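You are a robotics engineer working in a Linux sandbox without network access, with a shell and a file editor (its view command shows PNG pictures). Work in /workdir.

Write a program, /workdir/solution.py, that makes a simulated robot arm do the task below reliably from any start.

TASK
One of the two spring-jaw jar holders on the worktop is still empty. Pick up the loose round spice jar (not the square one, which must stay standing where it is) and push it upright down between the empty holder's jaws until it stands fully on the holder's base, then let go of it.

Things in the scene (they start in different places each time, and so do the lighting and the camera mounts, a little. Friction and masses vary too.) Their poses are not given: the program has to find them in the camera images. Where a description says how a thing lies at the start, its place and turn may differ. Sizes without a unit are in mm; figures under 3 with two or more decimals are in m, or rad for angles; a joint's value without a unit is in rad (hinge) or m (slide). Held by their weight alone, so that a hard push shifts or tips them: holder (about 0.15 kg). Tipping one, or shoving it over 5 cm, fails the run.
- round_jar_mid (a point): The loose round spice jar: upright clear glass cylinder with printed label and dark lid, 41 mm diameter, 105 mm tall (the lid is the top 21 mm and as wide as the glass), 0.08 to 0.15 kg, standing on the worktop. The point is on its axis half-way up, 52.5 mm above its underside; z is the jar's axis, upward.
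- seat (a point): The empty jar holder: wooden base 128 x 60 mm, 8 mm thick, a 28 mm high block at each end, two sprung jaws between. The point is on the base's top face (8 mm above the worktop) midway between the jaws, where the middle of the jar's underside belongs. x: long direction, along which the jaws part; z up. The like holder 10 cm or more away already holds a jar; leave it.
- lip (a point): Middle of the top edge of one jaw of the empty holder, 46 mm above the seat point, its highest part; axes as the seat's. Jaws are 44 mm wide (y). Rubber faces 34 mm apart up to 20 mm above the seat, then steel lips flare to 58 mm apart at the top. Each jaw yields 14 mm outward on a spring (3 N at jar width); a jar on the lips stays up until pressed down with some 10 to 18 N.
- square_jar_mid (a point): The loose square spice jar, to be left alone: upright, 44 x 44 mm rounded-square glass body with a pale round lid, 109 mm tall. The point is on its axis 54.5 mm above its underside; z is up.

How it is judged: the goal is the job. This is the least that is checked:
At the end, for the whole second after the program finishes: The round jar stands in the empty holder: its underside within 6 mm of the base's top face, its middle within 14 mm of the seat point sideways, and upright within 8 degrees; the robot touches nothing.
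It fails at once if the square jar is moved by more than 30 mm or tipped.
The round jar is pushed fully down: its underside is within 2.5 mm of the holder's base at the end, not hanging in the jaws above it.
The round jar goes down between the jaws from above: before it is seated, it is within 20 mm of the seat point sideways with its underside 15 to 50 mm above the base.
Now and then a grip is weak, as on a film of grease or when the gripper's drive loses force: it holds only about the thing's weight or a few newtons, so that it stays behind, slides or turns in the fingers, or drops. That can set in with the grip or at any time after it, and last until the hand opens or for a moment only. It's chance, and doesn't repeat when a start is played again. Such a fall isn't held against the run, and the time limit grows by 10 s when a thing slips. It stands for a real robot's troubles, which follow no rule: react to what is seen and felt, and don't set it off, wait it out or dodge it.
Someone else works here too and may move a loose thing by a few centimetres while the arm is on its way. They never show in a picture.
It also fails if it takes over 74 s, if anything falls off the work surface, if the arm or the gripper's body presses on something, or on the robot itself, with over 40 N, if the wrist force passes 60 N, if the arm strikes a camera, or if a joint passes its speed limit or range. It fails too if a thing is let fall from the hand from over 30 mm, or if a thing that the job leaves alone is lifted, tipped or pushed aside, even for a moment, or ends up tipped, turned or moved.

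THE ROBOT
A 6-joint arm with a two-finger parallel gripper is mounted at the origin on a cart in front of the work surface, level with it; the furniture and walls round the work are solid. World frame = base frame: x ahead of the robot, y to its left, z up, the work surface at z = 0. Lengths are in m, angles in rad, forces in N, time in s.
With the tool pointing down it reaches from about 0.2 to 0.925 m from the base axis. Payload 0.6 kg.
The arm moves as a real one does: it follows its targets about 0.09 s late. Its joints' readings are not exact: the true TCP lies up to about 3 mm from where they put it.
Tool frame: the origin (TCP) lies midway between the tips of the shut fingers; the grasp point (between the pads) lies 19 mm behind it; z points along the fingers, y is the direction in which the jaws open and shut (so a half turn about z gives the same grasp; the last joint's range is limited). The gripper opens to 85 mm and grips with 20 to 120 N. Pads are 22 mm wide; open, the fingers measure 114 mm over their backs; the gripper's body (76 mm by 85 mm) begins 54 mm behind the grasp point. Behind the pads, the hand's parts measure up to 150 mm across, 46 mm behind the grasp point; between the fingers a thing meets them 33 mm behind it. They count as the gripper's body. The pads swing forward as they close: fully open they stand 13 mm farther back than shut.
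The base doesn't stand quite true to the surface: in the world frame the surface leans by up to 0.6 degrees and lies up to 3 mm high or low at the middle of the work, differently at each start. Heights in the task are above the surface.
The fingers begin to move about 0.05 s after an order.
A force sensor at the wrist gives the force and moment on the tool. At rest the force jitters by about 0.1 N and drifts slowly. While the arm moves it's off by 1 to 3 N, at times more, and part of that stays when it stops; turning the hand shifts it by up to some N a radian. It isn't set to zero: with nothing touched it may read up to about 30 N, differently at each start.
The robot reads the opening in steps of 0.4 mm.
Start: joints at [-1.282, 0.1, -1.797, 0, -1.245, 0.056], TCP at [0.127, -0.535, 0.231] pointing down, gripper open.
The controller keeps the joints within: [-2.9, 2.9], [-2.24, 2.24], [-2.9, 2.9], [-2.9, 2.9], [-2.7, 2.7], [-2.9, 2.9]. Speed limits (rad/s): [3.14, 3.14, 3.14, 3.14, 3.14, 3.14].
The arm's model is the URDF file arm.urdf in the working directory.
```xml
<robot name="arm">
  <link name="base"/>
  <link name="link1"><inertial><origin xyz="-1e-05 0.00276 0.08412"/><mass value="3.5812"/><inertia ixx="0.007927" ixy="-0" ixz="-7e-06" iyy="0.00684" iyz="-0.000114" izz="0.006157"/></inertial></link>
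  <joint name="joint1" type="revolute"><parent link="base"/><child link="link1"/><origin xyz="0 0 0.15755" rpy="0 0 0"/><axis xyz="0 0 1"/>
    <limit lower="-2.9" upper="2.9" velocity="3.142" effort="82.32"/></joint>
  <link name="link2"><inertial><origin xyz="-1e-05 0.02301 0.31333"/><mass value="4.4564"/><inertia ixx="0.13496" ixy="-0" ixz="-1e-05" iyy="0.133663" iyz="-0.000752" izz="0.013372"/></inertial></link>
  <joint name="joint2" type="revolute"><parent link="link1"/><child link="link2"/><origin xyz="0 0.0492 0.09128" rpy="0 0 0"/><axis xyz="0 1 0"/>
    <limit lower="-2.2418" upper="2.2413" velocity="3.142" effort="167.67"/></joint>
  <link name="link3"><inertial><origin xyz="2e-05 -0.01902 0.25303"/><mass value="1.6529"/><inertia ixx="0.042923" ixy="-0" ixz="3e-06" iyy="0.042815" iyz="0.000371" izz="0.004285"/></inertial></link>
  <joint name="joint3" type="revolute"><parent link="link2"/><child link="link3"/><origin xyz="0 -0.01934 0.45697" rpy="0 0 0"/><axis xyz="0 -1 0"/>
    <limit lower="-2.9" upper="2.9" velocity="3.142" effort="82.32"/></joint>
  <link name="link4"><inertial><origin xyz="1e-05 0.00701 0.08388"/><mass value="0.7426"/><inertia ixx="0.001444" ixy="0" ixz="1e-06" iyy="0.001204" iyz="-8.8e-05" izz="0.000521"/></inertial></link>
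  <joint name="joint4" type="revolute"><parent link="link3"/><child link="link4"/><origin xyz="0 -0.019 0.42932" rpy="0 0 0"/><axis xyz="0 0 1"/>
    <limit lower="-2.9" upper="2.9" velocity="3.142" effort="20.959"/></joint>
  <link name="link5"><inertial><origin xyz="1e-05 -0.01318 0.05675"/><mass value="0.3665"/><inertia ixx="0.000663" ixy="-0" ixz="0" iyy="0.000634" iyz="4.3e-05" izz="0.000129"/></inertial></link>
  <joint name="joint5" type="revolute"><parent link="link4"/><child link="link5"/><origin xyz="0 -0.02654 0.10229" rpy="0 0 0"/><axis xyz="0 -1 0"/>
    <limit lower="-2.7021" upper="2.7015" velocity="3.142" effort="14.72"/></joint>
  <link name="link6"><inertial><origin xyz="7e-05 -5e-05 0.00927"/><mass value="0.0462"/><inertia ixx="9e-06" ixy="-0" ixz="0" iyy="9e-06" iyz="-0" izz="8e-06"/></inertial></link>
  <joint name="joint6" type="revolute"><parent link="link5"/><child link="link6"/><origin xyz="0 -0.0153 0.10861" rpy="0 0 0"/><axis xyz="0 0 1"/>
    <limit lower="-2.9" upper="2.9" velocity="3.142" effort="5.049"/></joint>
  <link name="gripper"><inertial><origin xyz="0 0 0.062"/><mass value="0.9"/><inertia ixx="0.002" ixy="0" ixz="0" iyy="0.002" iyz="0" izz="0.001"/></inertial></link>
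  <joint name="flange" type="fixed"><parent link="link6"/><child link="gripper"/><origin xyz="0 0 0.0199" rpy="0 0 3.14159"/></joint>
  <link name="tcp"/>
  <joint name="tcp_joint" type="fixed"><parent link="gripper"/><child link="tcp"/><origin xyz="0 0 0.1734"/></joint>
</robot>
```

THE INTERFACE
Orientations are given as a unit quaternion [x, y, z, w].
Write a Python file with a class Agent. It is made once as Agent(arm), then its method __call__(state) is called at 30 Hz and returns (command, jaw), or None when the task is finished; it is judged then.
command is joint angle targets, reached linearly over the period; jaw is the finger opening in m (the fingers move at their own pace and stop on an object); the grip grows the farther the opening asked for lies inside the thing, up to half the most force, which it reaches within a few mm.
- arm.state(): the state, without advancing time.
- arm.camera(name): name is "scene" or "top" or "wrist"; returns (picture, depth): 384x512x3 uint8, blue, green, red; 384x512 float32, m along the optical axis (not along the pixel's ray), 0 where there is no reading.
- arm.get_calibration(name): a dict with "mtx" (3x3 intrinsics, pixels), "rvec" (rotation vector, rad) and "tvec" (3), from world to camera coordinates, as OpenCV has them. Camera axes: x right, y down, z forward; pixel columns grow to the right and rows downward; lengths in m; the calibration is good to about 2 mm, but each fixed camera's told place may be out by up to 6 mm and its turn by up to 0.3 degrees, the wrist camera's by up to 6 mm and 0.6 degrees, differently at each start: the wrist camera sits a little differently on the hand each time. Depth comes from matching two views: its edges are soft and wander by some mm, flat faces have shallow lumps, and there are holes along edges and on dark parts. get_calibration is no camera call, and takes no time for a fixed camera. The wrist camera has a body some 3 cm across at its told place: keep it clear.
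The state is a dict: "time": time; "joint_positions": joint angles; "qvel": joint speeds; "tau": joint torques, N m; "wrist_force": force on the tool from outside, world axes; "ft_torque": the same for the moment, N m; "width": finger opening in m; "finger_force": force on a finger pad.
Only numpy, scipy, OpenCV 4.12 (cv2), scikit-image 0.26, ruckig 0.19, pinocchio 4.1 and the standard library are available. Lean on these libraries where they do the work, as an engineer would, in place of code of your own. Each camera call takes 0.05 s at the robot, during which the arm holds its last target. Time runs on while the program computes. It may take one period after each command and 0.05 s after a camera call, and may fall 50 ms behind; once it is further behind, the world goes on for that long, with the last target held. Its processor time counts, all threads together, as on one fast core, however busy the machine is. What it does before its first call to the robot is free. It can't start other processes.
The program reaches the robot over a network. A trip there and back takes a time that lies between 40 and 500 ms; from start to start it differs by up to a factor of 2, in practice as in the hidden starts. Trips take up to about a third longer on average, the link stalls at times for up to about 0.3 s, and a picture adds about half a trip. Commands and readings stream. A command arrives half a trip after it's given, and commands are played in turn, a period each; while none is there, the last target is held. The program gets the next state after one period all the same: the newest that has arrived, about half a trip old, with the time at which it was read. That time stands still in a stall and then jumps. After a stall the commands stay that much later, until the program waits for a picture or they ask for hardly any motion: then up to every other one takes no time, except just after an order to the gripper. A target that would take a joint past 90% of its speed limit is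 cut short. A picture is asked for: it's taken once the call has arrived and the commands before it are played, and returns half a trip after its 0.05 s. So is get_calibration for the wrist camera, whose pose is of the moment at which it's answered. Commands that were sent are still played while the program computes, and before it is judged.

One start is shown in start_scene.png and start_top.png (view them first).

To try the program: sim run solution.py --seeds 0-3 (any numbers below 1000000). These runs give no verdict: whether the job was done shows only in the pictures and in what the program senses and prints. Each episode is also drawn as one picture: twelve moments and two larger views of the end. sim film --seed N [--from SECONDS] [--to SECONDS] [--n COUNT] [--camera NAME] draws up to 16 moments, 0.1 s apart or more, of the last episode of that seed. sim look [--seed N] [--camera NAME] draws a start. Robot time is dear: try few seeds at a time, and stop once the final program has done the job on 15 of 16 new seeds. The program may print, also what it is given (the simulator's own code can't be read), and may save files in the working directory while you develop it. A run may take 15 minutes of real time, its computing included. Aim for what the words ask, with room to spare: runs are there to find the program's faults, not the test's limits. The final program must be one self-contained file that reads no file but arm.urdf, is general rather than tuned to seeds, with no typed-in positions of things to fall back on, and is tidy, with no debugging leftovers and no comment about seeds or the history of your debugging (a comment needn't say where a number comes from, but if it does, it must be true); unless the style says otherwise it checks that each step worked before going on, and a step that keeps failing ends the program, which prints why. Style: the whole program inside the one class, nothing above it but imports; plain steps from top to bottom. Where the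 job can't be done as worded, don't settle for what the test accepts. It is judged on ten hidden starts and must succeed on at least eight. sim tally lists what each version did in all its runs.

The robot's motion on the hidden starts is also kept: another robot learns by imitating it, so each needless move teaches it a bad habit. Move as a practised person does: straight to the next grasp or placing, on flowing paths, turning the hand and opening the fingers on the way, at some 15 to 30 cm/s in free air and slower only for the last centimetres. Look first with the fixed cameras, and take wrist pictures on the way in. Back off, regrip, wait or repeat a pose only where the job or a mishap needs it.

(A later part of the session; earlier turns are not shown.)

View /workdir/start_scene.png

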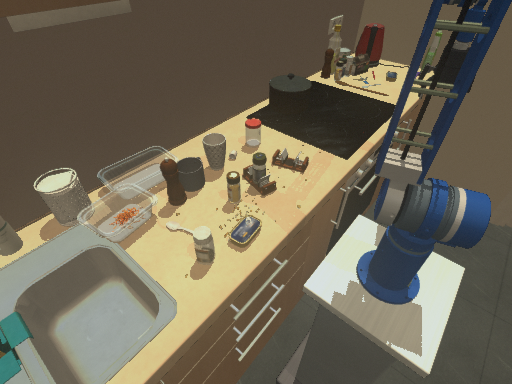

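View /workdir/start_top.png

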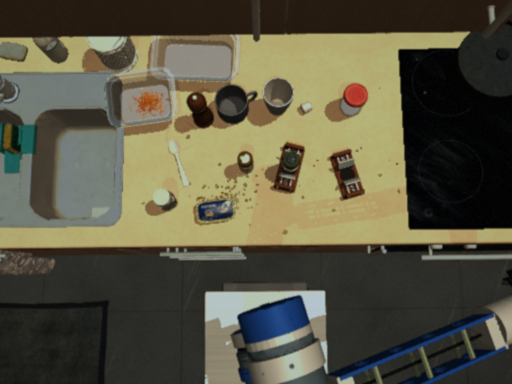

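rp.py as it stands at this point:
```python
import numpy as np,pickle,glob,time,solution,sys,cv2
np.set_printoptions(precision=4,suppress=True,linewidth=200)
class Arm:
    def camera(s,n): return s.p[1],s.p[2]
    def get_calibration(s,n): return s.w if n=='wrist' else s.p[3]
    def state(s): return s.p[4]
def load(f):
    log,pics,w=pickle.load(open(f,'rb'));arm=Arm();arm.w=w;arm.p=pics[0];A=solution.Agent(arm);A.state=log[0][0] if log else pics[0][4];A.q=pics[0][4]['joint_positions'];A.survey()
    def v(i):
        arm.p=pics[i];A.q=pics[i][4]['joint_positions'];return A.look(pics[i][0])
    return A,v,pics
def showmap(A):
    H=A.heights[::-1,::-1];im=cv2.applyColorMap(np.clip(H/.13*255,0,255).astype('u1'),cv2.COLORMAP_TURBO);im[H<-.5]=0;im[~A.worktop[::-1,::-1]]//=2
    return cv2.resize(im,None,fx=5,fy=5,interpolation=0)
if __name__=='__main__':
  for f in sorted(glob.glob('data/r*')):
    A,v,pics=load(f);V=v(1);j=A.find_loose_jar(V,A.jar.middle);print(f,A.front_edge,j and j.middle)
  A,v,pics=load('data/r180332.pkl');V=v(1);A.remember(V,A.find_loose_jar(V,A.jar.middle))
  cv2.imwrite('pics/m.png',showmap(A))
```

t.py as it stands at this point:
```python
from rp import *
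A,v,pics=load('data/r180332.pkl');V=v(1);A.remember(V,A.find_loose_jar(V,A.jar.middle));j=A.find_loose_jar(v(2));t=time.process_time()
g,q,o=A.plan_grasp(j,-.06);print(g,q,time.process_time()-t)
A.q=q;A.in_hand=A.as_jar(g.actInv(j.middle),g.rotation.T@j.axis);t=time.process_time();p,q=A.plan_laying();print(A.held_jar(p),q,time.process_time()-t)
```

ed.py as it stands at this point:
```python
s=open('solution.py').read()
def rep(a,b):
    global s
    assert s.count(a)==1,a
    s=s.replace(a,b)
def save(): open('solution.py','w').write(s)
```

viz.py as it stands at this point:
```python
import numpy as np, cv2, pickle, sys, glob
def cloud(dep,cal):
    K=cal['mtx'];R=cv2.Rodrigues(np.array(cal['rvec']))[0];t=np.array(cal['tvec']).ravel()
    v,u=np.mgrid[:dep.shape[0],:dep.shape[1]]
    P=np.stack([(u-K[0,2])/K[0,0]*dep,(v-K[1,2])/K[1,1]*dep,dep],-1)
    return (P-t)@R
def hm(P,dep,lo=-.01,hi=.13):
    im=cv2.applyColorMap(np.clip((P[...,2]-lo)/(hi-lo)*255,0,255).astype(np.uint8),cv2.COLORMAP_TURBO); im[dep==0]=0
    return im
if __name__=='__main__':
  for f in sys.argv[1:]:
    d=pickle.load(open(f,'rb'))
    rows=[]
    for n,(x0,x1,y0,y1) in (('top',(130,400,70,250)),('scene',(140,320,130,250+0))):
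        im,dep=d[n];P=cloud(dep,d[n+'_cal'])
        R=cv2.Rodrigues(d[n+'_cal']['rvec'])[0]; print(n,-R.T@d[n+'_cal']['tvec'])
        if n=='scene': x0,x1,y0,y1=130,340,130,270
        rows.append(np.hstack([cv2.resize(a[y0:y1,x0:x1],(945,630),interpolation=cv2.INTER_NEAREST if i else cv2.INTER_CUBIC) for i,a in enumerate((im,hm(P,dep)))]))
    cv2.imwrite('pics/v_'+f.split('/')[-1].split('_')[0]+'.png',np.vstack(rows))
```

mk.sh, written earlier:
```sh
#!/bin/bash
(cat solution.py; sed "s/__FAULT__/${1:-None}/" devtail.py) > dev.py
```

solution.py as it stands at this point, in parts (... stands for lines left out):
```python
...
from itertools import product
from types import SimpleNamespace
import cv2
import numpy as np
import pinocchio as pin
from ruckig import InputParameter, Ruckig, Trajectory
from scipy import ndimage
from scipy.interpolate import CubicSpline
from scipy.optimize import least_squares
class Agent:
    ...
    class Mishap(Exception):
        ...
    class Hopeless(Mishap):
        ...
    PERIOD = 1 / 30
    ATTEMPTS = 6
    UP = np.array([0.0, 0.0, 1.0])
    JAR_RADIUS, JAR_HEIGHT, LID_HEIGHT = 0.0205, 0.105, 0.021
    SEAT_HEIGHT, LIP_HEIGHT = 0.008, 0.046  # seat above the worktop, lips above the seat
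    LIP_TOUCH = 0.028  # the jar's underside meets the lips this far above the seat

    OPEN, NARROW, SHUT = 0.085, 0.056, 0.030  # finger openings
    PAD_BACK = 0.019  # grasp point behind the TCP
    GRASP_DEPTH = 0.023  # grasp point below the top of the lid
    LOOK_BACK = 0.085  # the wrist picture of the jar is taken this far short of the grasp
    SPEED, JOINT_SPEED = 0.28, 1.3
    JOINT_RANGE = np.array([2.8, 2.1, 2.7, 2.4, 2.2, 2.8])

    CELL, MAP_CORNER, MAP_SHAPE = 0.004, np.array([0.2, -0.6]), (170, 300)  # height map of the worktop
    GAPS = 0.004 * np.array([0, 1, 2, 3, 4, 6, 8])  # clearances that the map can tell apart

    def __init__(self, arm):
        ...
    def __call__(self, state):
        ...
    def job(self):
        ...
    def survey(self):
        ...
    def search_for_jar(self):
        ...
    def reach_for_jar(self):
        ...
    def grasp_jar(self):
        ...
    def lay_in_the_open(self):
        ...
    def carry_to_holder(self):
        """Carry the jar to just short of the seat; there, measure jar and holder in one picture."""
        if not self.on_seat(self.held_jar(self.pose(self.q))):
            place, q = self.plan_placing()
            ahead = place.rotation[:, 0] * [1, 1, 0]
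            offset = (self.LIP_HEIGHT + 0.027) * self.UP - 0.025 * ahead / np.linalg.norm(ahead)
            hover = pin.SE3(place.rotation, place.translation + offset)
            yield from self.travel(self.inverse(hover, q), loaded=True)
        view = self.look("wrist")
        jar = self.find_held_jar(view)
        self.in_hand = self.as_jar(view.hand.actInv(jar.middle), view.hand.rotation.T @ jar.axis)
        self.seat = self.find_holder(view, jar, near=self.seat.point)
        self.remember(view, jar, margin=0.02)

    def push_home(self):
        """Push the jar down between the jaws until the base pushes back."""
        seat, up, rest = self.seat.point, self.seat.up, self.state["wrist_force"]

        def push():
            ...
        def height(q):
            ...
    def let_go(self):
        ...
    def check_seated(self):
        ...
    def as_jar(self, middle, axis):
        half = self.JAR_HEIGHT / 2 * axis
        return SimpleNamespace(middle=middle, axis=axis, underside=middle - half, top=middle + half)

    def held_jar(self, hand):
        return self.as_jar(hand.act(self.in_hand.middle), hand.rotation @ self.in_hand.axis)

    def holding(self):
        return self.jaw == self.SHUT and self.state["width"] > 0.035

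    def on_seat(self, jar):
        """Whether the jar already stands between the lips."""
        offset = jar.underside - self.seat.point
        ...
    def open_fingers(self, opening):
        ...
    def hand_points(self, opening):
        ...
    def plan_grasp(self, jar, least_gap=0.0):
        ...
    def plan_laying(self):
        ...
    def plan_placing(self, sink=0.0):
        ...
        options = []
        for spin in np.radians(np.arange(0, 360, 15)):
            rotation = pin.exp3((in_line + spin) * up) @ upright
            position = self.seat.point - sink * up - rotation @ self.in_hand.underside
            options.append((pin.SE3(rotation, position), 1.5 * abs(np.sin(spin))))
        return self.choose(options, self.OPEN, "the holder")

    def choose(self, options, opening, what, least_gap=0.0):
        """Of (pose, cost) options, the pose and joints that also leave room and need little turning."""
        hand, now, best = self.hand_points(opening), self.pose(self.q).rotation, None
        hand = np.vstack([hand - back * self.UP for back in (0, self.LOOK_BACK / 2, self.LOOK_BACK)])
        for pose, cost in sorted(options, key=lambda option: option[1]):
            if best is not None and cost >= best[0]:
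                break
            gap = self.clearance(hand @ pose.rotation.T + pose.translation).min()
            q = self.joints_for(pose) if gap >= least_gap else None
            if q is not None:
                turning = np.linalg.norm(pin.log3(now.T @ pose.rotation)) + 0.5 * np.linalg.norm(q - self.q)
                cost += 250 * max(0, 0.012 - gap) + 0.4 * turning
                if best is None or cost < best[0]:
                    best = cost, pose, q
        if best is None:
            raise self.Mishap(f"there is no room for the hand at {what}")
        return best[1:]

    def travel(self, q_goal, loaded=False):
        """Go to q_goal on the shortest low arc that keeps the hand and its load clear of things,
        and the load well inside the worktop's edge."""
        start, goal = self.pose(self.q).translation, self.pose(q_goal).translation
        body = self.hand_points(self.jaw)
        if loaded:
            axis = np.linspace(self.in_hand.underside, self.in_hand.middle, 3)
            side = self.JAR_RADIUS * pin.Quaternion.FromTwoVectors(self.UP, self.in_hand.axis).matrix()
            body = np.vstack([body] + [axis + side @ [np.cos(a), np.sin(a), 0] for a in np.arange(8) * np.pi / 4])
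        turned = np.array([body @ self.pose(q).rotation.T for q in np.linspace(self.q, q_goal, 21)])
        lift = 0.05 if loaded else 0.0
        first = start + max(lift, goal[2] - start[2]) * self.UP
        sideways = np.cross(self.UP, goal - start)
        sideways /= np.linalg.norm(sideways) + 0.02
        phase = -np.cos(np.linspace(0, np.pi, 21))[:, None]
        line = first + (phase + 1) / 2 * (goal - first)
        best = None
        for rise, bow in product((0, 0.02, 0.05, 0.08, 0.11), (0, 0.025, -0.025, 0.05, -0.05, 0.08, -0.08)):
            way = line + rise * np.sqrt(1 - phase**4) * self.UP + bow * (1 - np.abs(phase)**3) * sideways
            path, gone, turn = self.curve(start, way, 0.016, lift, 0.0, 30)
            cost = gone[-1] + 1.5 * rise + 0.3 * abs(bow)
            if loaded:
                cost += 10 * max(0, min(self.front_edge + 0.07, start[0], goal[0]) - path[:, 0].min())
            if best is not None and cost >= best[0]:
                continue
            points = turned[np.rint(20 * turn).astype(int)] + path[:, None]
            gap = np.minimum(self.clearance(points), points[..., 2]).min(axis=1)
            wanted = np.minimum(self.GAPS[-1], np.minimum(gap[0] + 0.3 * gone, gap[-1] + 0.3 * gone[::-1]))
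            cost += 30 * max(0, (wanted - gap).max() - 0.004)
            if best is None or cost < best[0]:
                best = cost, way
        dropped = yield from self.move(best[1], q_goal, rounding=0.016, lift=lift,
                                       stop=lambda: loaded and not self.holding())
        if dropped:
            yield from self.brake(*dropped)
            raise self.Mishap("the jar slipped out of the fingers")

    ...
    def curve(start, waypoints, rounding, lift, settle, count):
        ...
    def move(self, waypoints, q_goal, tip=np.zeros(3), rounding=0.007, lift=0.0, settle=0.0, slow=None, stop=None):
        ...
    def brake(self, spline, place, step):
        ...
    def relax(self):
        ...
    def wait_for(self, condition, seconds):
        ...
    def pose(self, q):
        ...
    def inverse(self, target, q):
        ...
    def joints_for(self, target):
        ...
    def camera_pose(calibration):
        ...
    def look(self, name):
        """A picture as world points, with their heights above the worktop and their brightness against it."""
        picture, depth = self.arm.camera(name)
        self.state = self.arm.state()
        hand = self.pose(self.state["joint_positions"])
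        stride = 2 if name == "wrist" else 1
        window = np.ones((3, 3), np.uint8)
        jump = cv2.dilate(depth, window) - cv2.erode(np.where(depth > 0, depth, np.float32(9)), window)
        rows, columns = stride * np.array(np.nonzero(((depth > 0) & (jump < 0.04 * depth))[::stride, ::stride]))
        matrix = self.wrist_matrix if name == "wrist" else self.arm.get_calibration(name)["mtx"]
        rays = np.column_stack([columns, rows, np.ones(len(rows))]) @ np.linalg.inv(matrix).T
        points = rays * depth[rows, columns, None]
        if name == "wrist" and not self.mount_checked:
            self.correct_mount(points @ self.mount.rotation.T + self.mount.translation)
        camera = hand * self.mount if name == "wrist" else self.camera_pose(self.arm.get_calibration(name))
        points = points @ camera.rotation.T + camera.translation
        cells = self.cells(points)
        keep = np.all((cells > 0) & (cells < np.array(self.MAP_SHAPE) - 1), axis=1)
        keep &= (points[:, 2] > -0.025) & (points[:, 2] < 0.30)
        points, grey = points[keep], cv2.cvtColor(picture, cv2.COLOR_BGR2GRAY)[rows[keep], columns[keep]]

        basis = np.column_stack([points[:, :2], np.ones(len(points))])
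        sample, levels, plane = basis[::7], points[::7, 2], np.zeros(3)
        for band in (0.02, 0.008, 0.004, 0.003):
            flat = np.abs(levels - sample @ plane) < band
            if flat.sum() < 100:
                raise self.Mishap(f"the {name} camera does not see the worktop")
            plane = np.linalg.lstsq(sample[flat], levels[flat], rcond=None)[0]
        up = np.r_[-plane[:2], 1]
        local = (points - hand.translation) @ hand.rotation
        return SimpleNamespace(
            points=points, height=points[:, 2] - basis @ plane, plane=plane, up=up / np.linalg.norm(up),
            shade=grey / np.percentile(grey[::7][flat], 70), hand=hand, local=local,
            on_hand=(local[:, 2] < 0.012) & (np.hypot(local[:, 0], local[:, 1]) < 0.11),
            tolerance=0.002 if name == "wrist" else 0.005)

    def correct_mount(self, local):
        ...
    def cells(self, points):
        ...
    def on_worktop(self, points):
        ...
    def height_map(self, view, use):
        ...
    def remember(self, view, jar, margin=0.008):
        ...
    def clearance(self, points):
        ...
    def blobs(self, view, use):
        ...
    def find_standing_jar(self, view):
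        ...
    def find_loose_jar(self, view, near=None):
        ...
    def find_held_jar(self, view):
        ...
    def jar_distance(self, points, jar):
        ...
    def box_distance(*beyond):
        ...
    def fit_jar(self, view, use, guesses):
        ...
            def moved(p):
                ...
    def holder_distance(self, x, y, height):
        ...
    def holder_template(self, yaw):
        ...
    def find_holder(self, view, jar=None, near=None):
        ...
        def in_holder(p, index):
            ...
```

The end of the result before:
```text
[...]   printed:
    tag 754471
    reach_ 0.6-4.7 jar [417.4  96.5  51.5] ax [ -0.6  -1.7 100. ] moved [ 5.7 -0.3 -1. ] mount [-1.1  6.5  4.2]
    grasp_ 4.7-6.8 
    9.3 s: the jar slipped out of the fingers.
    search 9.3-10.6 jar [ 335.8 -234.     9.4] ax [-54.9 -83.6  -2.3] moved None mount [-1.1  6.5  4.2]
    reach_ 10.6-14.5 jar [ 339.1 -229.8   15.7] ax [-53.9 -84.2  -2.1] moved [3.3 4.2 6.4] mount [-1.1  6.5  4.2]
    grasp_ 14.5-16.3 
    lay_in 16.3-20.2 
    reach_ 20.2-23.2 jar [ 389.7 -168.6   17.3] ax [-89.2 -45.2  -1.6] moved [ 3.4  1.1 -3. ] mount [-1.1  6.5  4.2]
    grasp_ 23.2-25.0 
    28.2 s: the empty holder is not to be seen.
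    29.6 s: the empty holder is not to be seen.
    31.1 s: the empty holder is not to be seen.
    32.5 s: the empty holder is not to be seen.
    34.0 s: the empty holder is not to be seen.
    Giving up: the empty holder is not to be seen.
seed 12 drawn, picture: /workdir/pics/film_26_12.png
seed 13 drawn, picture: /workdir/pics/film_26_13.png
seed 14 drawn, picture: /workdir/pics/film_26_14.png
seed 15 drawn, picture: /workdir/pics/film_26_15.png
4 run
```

```bash
cd /workdir; cat > t.py <<'E'
from rp import *
a=[]
for t in (529994,601701,754471):
    A,v,pics=load(f'data/r{t}.pkl');a.append(np.hstack([pics[-6][1],pics[-1][1]]))
cv2.imwrite('pics/m.png',np.vstack(a))
E
python3 t.py
```

View /workdir/pics/m.png

View /workdir/pics/film_26_15.png

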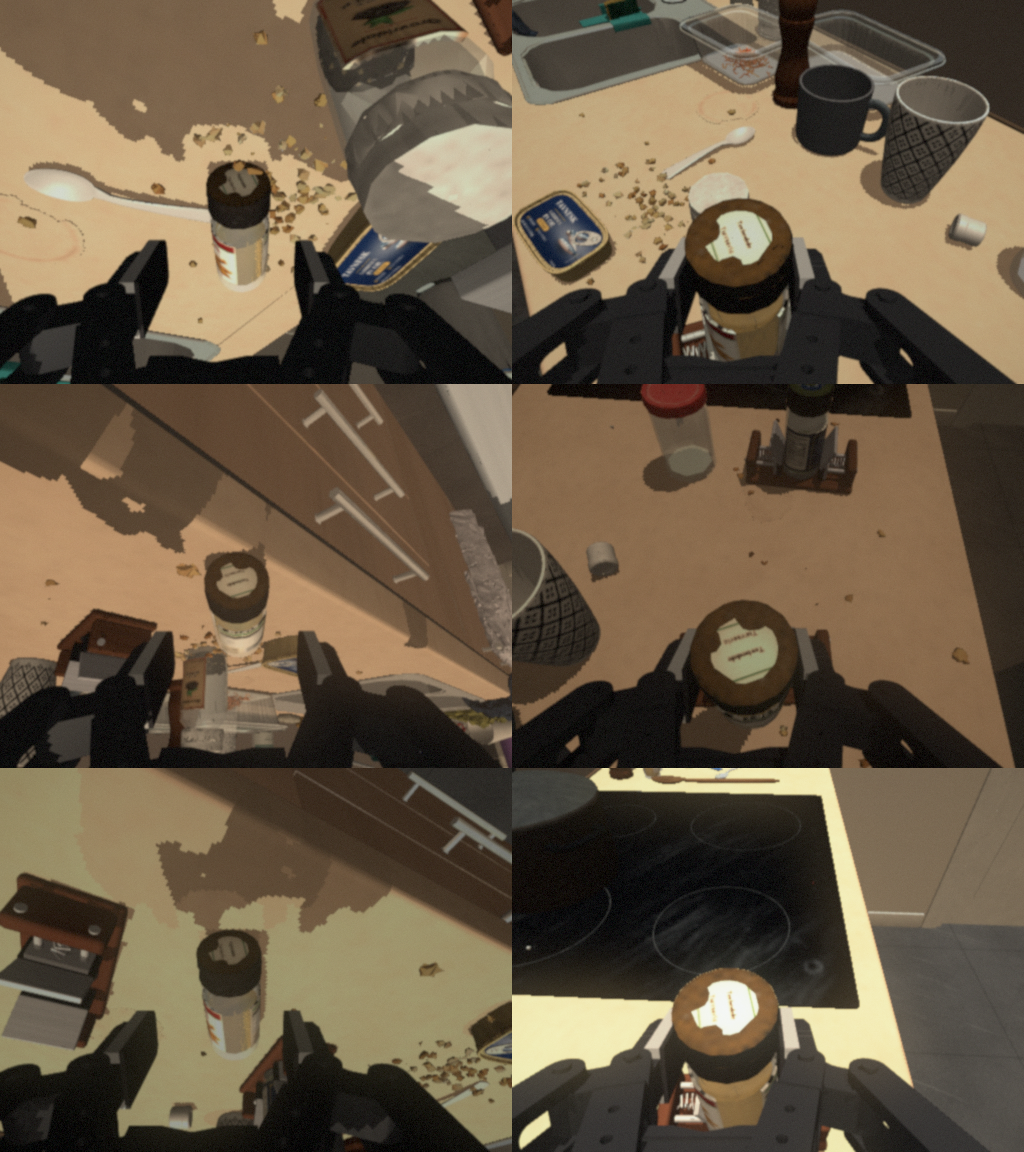

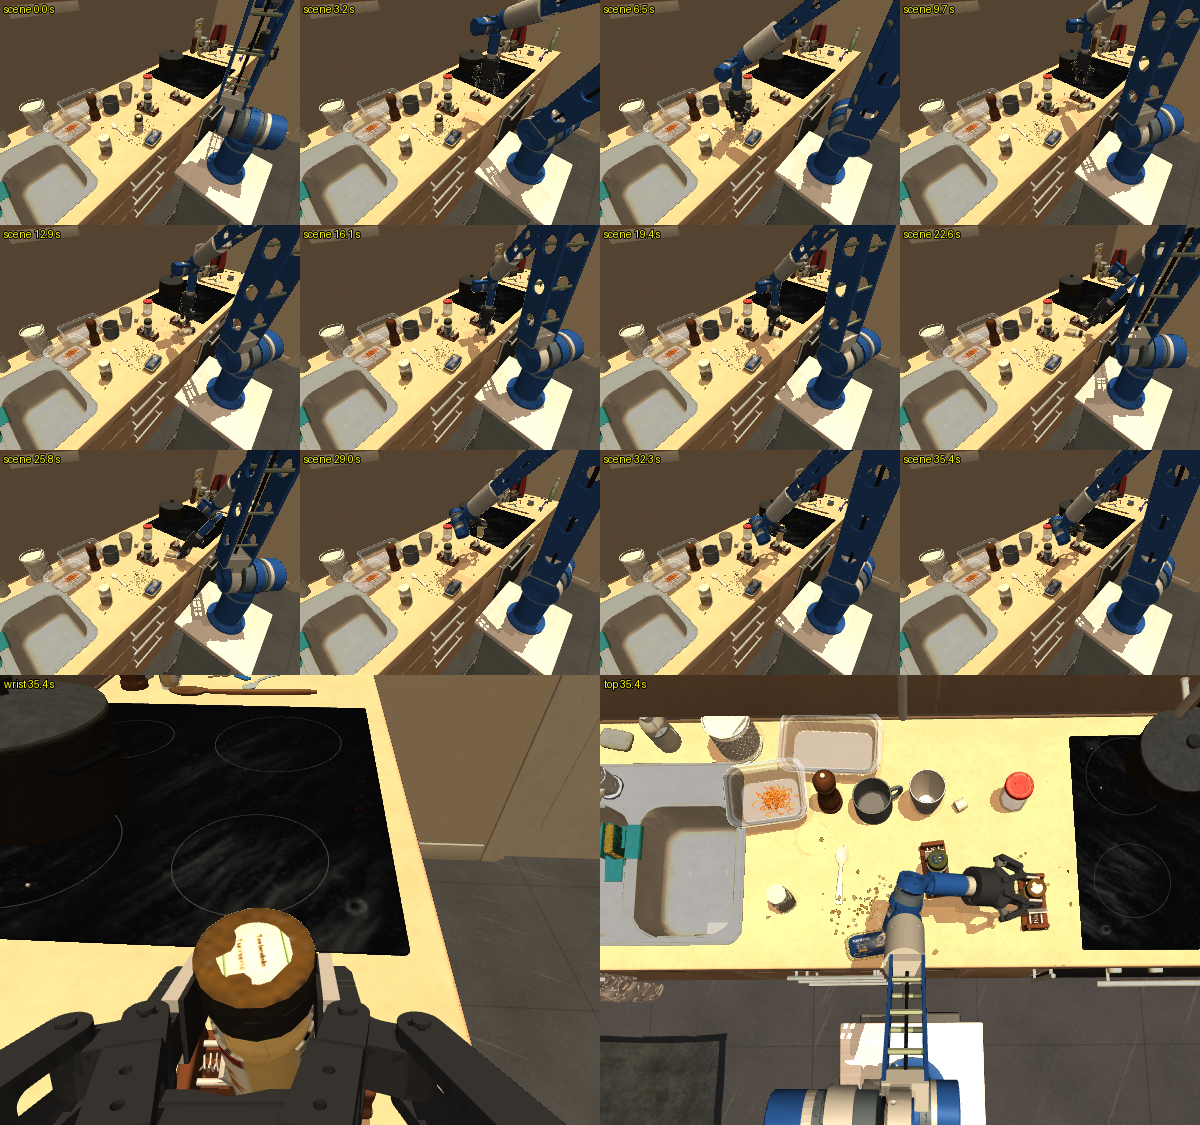

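```bash
cd /workdir; python3 - <<'E'
from ed import *
import ed
rep('''            place, q = self.plan_placing()
            ahead = place.rotation[:, 0] * [1, 1, 0]
            offset = (self.LIP_HEIGHT + 0.027) * self.UP - 0.025 * ahead / np.linalg.norm(ahead)
            hover = pin.SE3(place.rotation, place.translation + offset)
            yield from self.travel(self.inverse(hover, q), loaded=True)
''','''            yield from self.travel(self.plan_hover(), loaded=True)
''')
rep('''        self.remember(view, jar, margin=0.02)
''','''        self.remember(view, jar, margin=0.02)
        if np.linalg.norm((jar.underside - self.seat.point)[:2]) > 0.06:
            place, q = self.plan_placing()
            above = pin.SE3(place.rotation, place.translation + self.HOVER * self.UP)
            yield from self.travel(self.inverse(above, q), loaded=True)
''')
rep('''    SPEED, JOINT''','''    HOVER = 0.073  # height of the jar above the seat for the wrist picture of the holder
    SPEED, JOINT''')
rep('''    def choose(self''','''    def plan_hover(self):
        """Joints for the nearest free place short of the seat where jar and fingers do not hide the holder."""
        place, q = self.plan_placing()
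        ahead = place.rotation[:, 0] * [1, 1, 0]
        ahead /= np.linalg.norm(ahead)
        jar = self.held_points()
        body = np.vstack([jar, self.hand_points(self.jaw)])

        def row(point):
            _, down, forward = self.mount.actInv(point)
            return down / forward

        jar_row, finger_row = min(map(row, jar)), row(np.array([0.011, 0, 0]))
        best = None
        for short, rise in product(np.arange(0.025, 0.22, 0.015), (0, 0.035, 0.07)):
            hover = pin.SE3(place.rotation, place.translation + (self.HOVER + rise) * self.UP - short * ahead)
            hidden = max(0, row(hover.actInv(self.seat.point)) - jar_row,
                         row(hover.actInv(self.seat.point - 0.03 * ahead + 0.03 * self.UP)) - finger_row)
            gap = self.clearance(body @ hover.rotation.T + hover.translation).min()
            cost = short + rise + 2 * hidden + 20 * max(0, 0.012 - gap)
            if best is None or cost < best[0]:
                best = cost, hover
        return self.inverse(best[1], q)

    def choose(self''')
a=ed.s.index("        body = self.hand_points(self.jaw)\n");b=ed.s.index("        turned = np.array")
ed.s=ed.s[:a]+'''        body = np.vstack([self.hand_points(self.jaw), self.held_points()]) if loaded else self.hand_points(self.jaw)
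'''+ed.s[b:]
rep('''    def holding(self):''','''    def held_points(self):
        """Rings of points round the held jar, in the tool frame."""
        axis = np.linspace(self.in_hand.underside, self.in_hand.top, 5)
        side = self.JAR_RADIUS * pin.Quaternion.FromTwoVectors(self.UP, self.in_hand.axis).matrix()
        return np.vstack([axis + side @ [np.cos(angle), np.sin(angle), 0] for angle in np.arange(8) * np.pi / 4])

    def holding(self):''')
rep('''        for band in (0.02, 0.008, 0.004, 0.003):
            flat = np.abs(levels - sample @ plane) < band
''','''        light = grey[::7] > 0.35 * np.percentile(grey, 90)  # leaves out the black hob, which is a little higher
        for band in (0.02, 0.008, 0.004, 0.003):
            flat = light & (np.abs(levels - sample @ plane) < band)
''')
save()
E
cat > t.py <<'E'
from rp import *
for f in sorted(glob.glob('data/r*')):
    A,v,pics=load(f);V=v(1);j=A.find_loose_jar(V,A.jar.middle);A.remember(V,j)
    g,A.q,_=A.plan_grasp(j);A.in_hand=A.as_jar(g.actInv(j.middle),g.rotation.T@j.axis);A.jaw=A.SHUT
    print(f,(A.held_jar(A.pose(A.plan_hover())).underside-A.seat.point)*1e3,end=' ')
    if len(pics)==4:
        V=v(2);j=A.find_held_jar(V);A.seat=A.find_holder(V,j,A.seat.point);print(V.plane*1e3,end=' ');v(3);A.check_seated()
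    else: print()
E
python3 t.py && ./mk.sh "('carry_to_holder',42,8,0.05)" && sim run dev.py --seeds 12,14,15
```

```text
data/r104777.pkl [ 4.4887 24.5937 73.    ] [ 4.6302 14.0741  0.2358] Done: the jar is in the holder, 0.2 mm above the base, 1.1 mm off centre, leaning 0.3 degrees.
data/r112458.pkl [ -0.8468 -24.9857  73.    ] [ 6.5504  8.0149 -2.331 ] Done: the jar is in the holder, 0.2 mm above the base, 0.4 mm off centre, leaning 0.1 degrees.
data/r180332.pkl [ 8.5259 23.5013 73.    ] 
data/r273163.pkl [ -3.7631 -24.7152  73.    ] [-10.4563  -1.9129   4.1452] Done: the jar is in the holder, 0.8 mm above the base, 1.2 mm off centre, leaning 0.5 degrees.
data/r387144.pkl [ 9.5756 23.0935 73.    ] [-9.8485 -9.472   2.48  ] Done: the jar is in the holder, 0.7 mm above the base, 1.1 mm off centre, leaning 0.4 degrees.
data/r408816.pkl [-2.4012 24.8844 73.    ] [0.0546 3.3394 1.8612] Done: the jar is in the holder, 0.3 mm above the base, 0.7 mm off centre, leaning 0.5 degrees.
data/r529994.pkl [ 8.0844 23.6568 73.    ] 
data/r569284.pkl [  6.884  -24.0335  73.    ] [-8.0998  2.3363  6.5325] Done: the jar is in the holder, 0.3 mm above the base, 0.5 mm off centre, leaning 0.2 degrees.
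data/r601701.pkl [-2.3847 24.886  73.    ] 
data/r612274.pkl [ 5.835  24.3095 73.    ] [-7.9523  1.0797  4.526 ] Done: the jar is in the holder, 0.3 mm above the base, 0.2 mm off centre, leaning 0.2 degrees.
data/r613430.pkl [ 1.3105 24.9656 73.    ] [-3.1011  0.6797  5.6607] Done: the jar is in the holder, 0.2 mm above the base, 0.5 mm off centre, leaning 0.1 degrees.
data/r662896.pkl [ 2.3739 24.887  73.    ] [-0.4084  8.6639  0.2126] Done: the jar is in the holder, 0.1 mm above the base, 0.7 mm off centre, leaning 0.3 degrees.
data/r685569.pkl [ 9.1179 23.278  73.    ] [-2.4938  2.7789  4.4914] Done: the jar is in the holder, 0.2 mm above the base, 0.4 mm off centre, leaning 0.3 degrees.
data/r74510.pkl [ -0.5371 -24.9942  73.    ] [ 5.789   1.1678 -4.3014] Done: the jar is in the holder, 0.3 mm above the base, 0.6 mm off centre, leaning 0.6 degrees.
data/r754471.pkl [-1.2829 24.9671 73.    ] 
data/r896256.pkl [-4.0034 24.6774 73.    ] [-3.6475 -3.9334 -0.5851] Done: the jar is in the holder, 0.0 mm above the base, 0.2 mm off centre, leaning 0.2 degrees.
seed 12: ran (30.94 s, 0.38 s of it while the program computed)
  peaks (forces smoothed over 0.04 s; joint_speed as a share of its limit): {'wrist_N': 5.82, 'joint_speed': 0.37}
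  printed:
    tag 529994
    reach_ 0.9-5.7 jar [419.3 197.2  53.7] ax [ -1.2   0.5 100. ] moved [ 2.  -0.9  1.2] mount [-2.   1.5  4.1]
    grasp_ 5.7-7.8 
    10.3 s: the jar slipped out of the fingers.
    search 10.3-11.7 jar [379.  111.3  18.6] ax [ 40.  -91.7  -0.4] moved None mount [-2.   1.5  4.1]
    15.9 s: the jar is not where it was seen.
    search 15.9-17.6 jar [378.4 111.1  18.9] ax [ 40.5 -91.4  -0.1] moved None mount [-2.   1.5  4.1]
    19.3 s: the jar is not where it was seen.
    search 19.3-20.9 jar [379.1 110.8  18.7] ax [ 40.4 -91.5   1.3] moved None mount [-2.   1.5  4.1]
    22.7 s: the jar is not where it was seen.
    search 22.7-24.4 jar [378.4 111.5  18.6] ax [ 38.2 -92.4  -0.4] moved None mount [-2.   1.5  4.1]
    26.1 s: the jar is not where it was seen.
    search 26.1-27.7 jar [377.7 111.   18.7] ax [ 39.5 -91.9  -0.7] moved None mount [-2.   1.5  4.1]
    29.5 s: the jar is not where it was seen.
    Giving up: the jar is not where it was seen.
seed 14: ran (28.63 s, 0.14 s of it while the program computed)
  peaks (forces smoothed over 0.04 s; joint_speed as a share of its limit): {'wrist_N': 16.68, 'joint_speed': 0.39}
  printed:
    tag 601701
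    reach_ 0.8-5.7 jar [382.7 304.1  52.3] ax [ -1.    0.2 100. ] moved [ 5.1 -3.7 -0.2] mount [ 2.5 -0.3  1.5]
    grasp_ 5.7-7.8 
    10.3 s: the jar slipped out of the fingers.
    search 10.3-11.6 jar [312.6   7.   19.2] ax [-68.8 -72.5  -0.5] moved None mount [ 2.5 -0.3  1.5]
    reach_ 11.6-14.0 jar [313.5   4.2  19.5] ax [-69.8 -71.6  -0.2] moved [ 0.9 -2.8  0.4] mount [ 2.5 -0.3  1.5]
    grasp_ 14.0-15.9 
    carry_ 15.9-22.2 seat [486.7 -25.6  10.6] moved [ 0.1 -7.   1.7] hand [-71.6  -0.2  27.9] [ 86.8   0.2 -49.6]
    push_h 22.2-25.1 h [-0.2  0.7 -0.7] F [ 0.1 -1.8 14.3] ff 61
    let_go 25.1-26.6 
    Done: the jar is in the holder, 0.5 mm above the base, 1.3 mm off centre, leaning 0.6 degrees.
seed 15: ran (36.88 s, 0.19 s of it while the program computed)
  peaks (forces smoothed over 0.04 s; joint_speed as a share of its limit): {'wrist_N': 18.96, 'joint_speed': 0.4}
  printed:
    tag 754471
    reach_ 0.6-4.6 jar [417.4  96.5  51.1] ax [ -0.5  -1.7 100. ] moved [ 5.7 -0.3 -1.4] mount [-1.1  6.4  4.6]
    grasp_ 4.6-6.8 
    9.3 s: the jar slipped out of the fingers.
    search 9.3-10.6 jar [ 346.1 -224.4    9.8] ax [-61.7 -78.7  -2.3] moved None mount [-1.1  6.4  4.6]
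    reach_ 10.6-15.5 jar [ 349.5 -220.8   15.8] ax [-60.5 -79.6  -2.3] moved [3.4 3.5 6. ] mount [-1.1  6.4  4.6]
    grasp_ 15.5-17.3 
    lay_in 17.3-21.1 
    reach_ 21.1-24.4 jar [ 389.5 -180.4   17.6] ax [-92.3 -38.5  -1.7] moved [ 3.8  0.4 -1. ] mount [-1.1  6.4  4.6]
    grasp_ 24.4-26.4 
    carry_ 26.4-30.9 seat [ 419.  -281.9    3. ] moved [ 1.9 -3.2 -0. ] hand [-70.5  -0.1  29. ] [ 86.7  -0.3 -49.9]
    push_h 30.9-33.4 h [ 0.4 -1.3  1.2] F [-1.7  5.4 14.5] ff 62
    let_go 33.4-34.8 
    Done: the jar is in the holder, -0.0 mm above the base, 0.8 mm off centre, leaning 0.5 degrees.
seed 12 drawn, picture: /workdir/pics/film_29_12.png
seed 14 drawn, picture: /workdir/pics/film_29_14.png
seed 15 drawn, picture: /workdir/pics/film_29_15.png
3 run
```

```bash
cd /workdir; cat > t.py <<'E'
from rp import *
import viz
A,v,pics=load('data/r529994.pkl');V=v(1);j=A.find_loose_jar(V,A.jar.middle);A.remember(V,j)
print([p[0] for p in pics]);j=A.find_loose_jar(v(2));V=v(3)
f=A.fit_jar
def g(view,use,gs):
    r=f(view,use,gs);P=view.points[use];print(len(P),P.mean(0),r);
    if r: print(np.percentile((P-r.middle)@r.axis,[1,99]))
    return r
A.fit_jar=g
print(A.find_loose_jar(V,j.middle),V.plane)
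cv2.imwrite('pics/m.png',np.hstack([pics[3][1],pics[2][1]]))
E
python3 t.py
```

View /workdir/pics/m.png

```text
['top', 'wrist', 'scene', 'wrist', 'wrist', 'scene', 'wrist', 'scene', 'wrist', 'scene', 'wrist', 'scene', 'wrist']
2023 [0.3802 0.1092 0.0383] namespace(middle=array([0.3769, 0.1148, 0.0206]), axis=array([-0.3866,  0.9222,  0.0012]), underside=array([0.3972, 0.0664, 0.0205]), top=array([0.3566, 0.1632, 0.0206]))
[-0.0526  0.0481]
namespace(middle=array([0.3769, 0.1148, 0.0206]), axis=array([ 0.3866, -0.9222, -0.0012]), underside=array([0.3566, 0.1632, 0.0206]), top=array([0.3972, 0.0664, 0.0205])) [ 0.0104 -0.0013 -0.0033]
```

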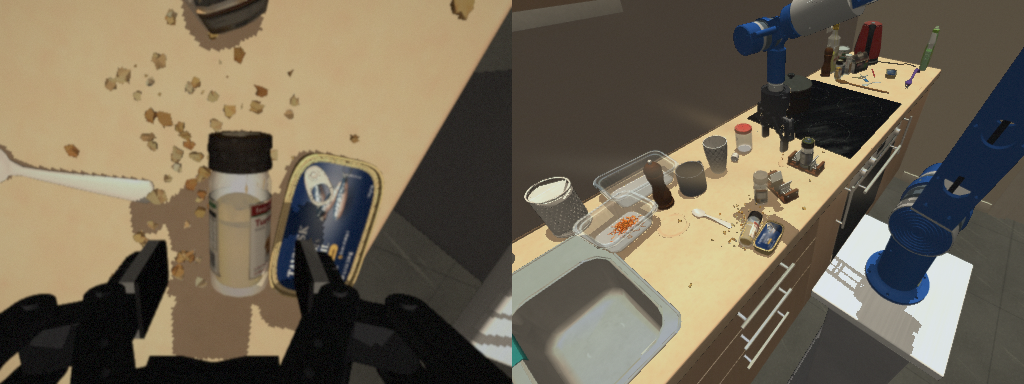

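```bash
cd /workdir; cat >> t.py <<'E'
j=A.find_loose_jar(V,j.middle);A.remember(V,j);V=v(4);print(A.find_loose_jar(V,j.middle),V.plane)
cv2.imwrite('pics/m.png',np.hstack([pics[4][1],pics[6][1]]))
E
python3 t.py
```

View /workdir/pics/m.png

```text
['top', 'wrist', 'scene', 'wrist', 'wrist', 'scene', 'wrist', 'scene', 'wrist', 'scene', 'wrist', 'scene', 'wrist']
2023 [0.3802 0.1092 0.0383] namespace(middle=array([0.3769, 0.1148, 0.0206]), axis=array([-0.3866,  0.9222,  0.0012]), underside=array([0.3972, 0.0664, 0.0205]), top=array([0.3566, 0.1632, 0.0206]))
[-0.0526  0.0481]
namespace(middle=array([0.3769, 0.1148, 0.0206]), axis=array([ 0.3866, -0.9222, -0.0012]), underside=array([0.3566, 0.1632, 0.0206]), top=array([0.3972, 0.0664, 0.0205])) [ 0.0104 -0.0013 -0.0033]
2023 [0.3802 0.1092 0.0383] namespace(middle=array([0.3769, 0.1148, 0.0206]), axis=array([-0.3866,  0.9222,  0.0012]), underside=array([0.3972, 0.0664, 0.0205]), top=array([0.3566, 0.1632, 0.0206]))
[-0.0526  0.0481]
540 [0.3725 0.1221 0.0396] namespace(middle=array([0.3793, 0.1112, 0.0216]), axis=array([-0.4069,  0.9134, -0.0078]), underside=array([0.4007, 0.0633, 0.022 ]), top=array([0.358 , 0.1592, 0.0212]))
[-0.0208  0.0495]
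None [ 0.0119 -0.0009 -0.003 ]
```

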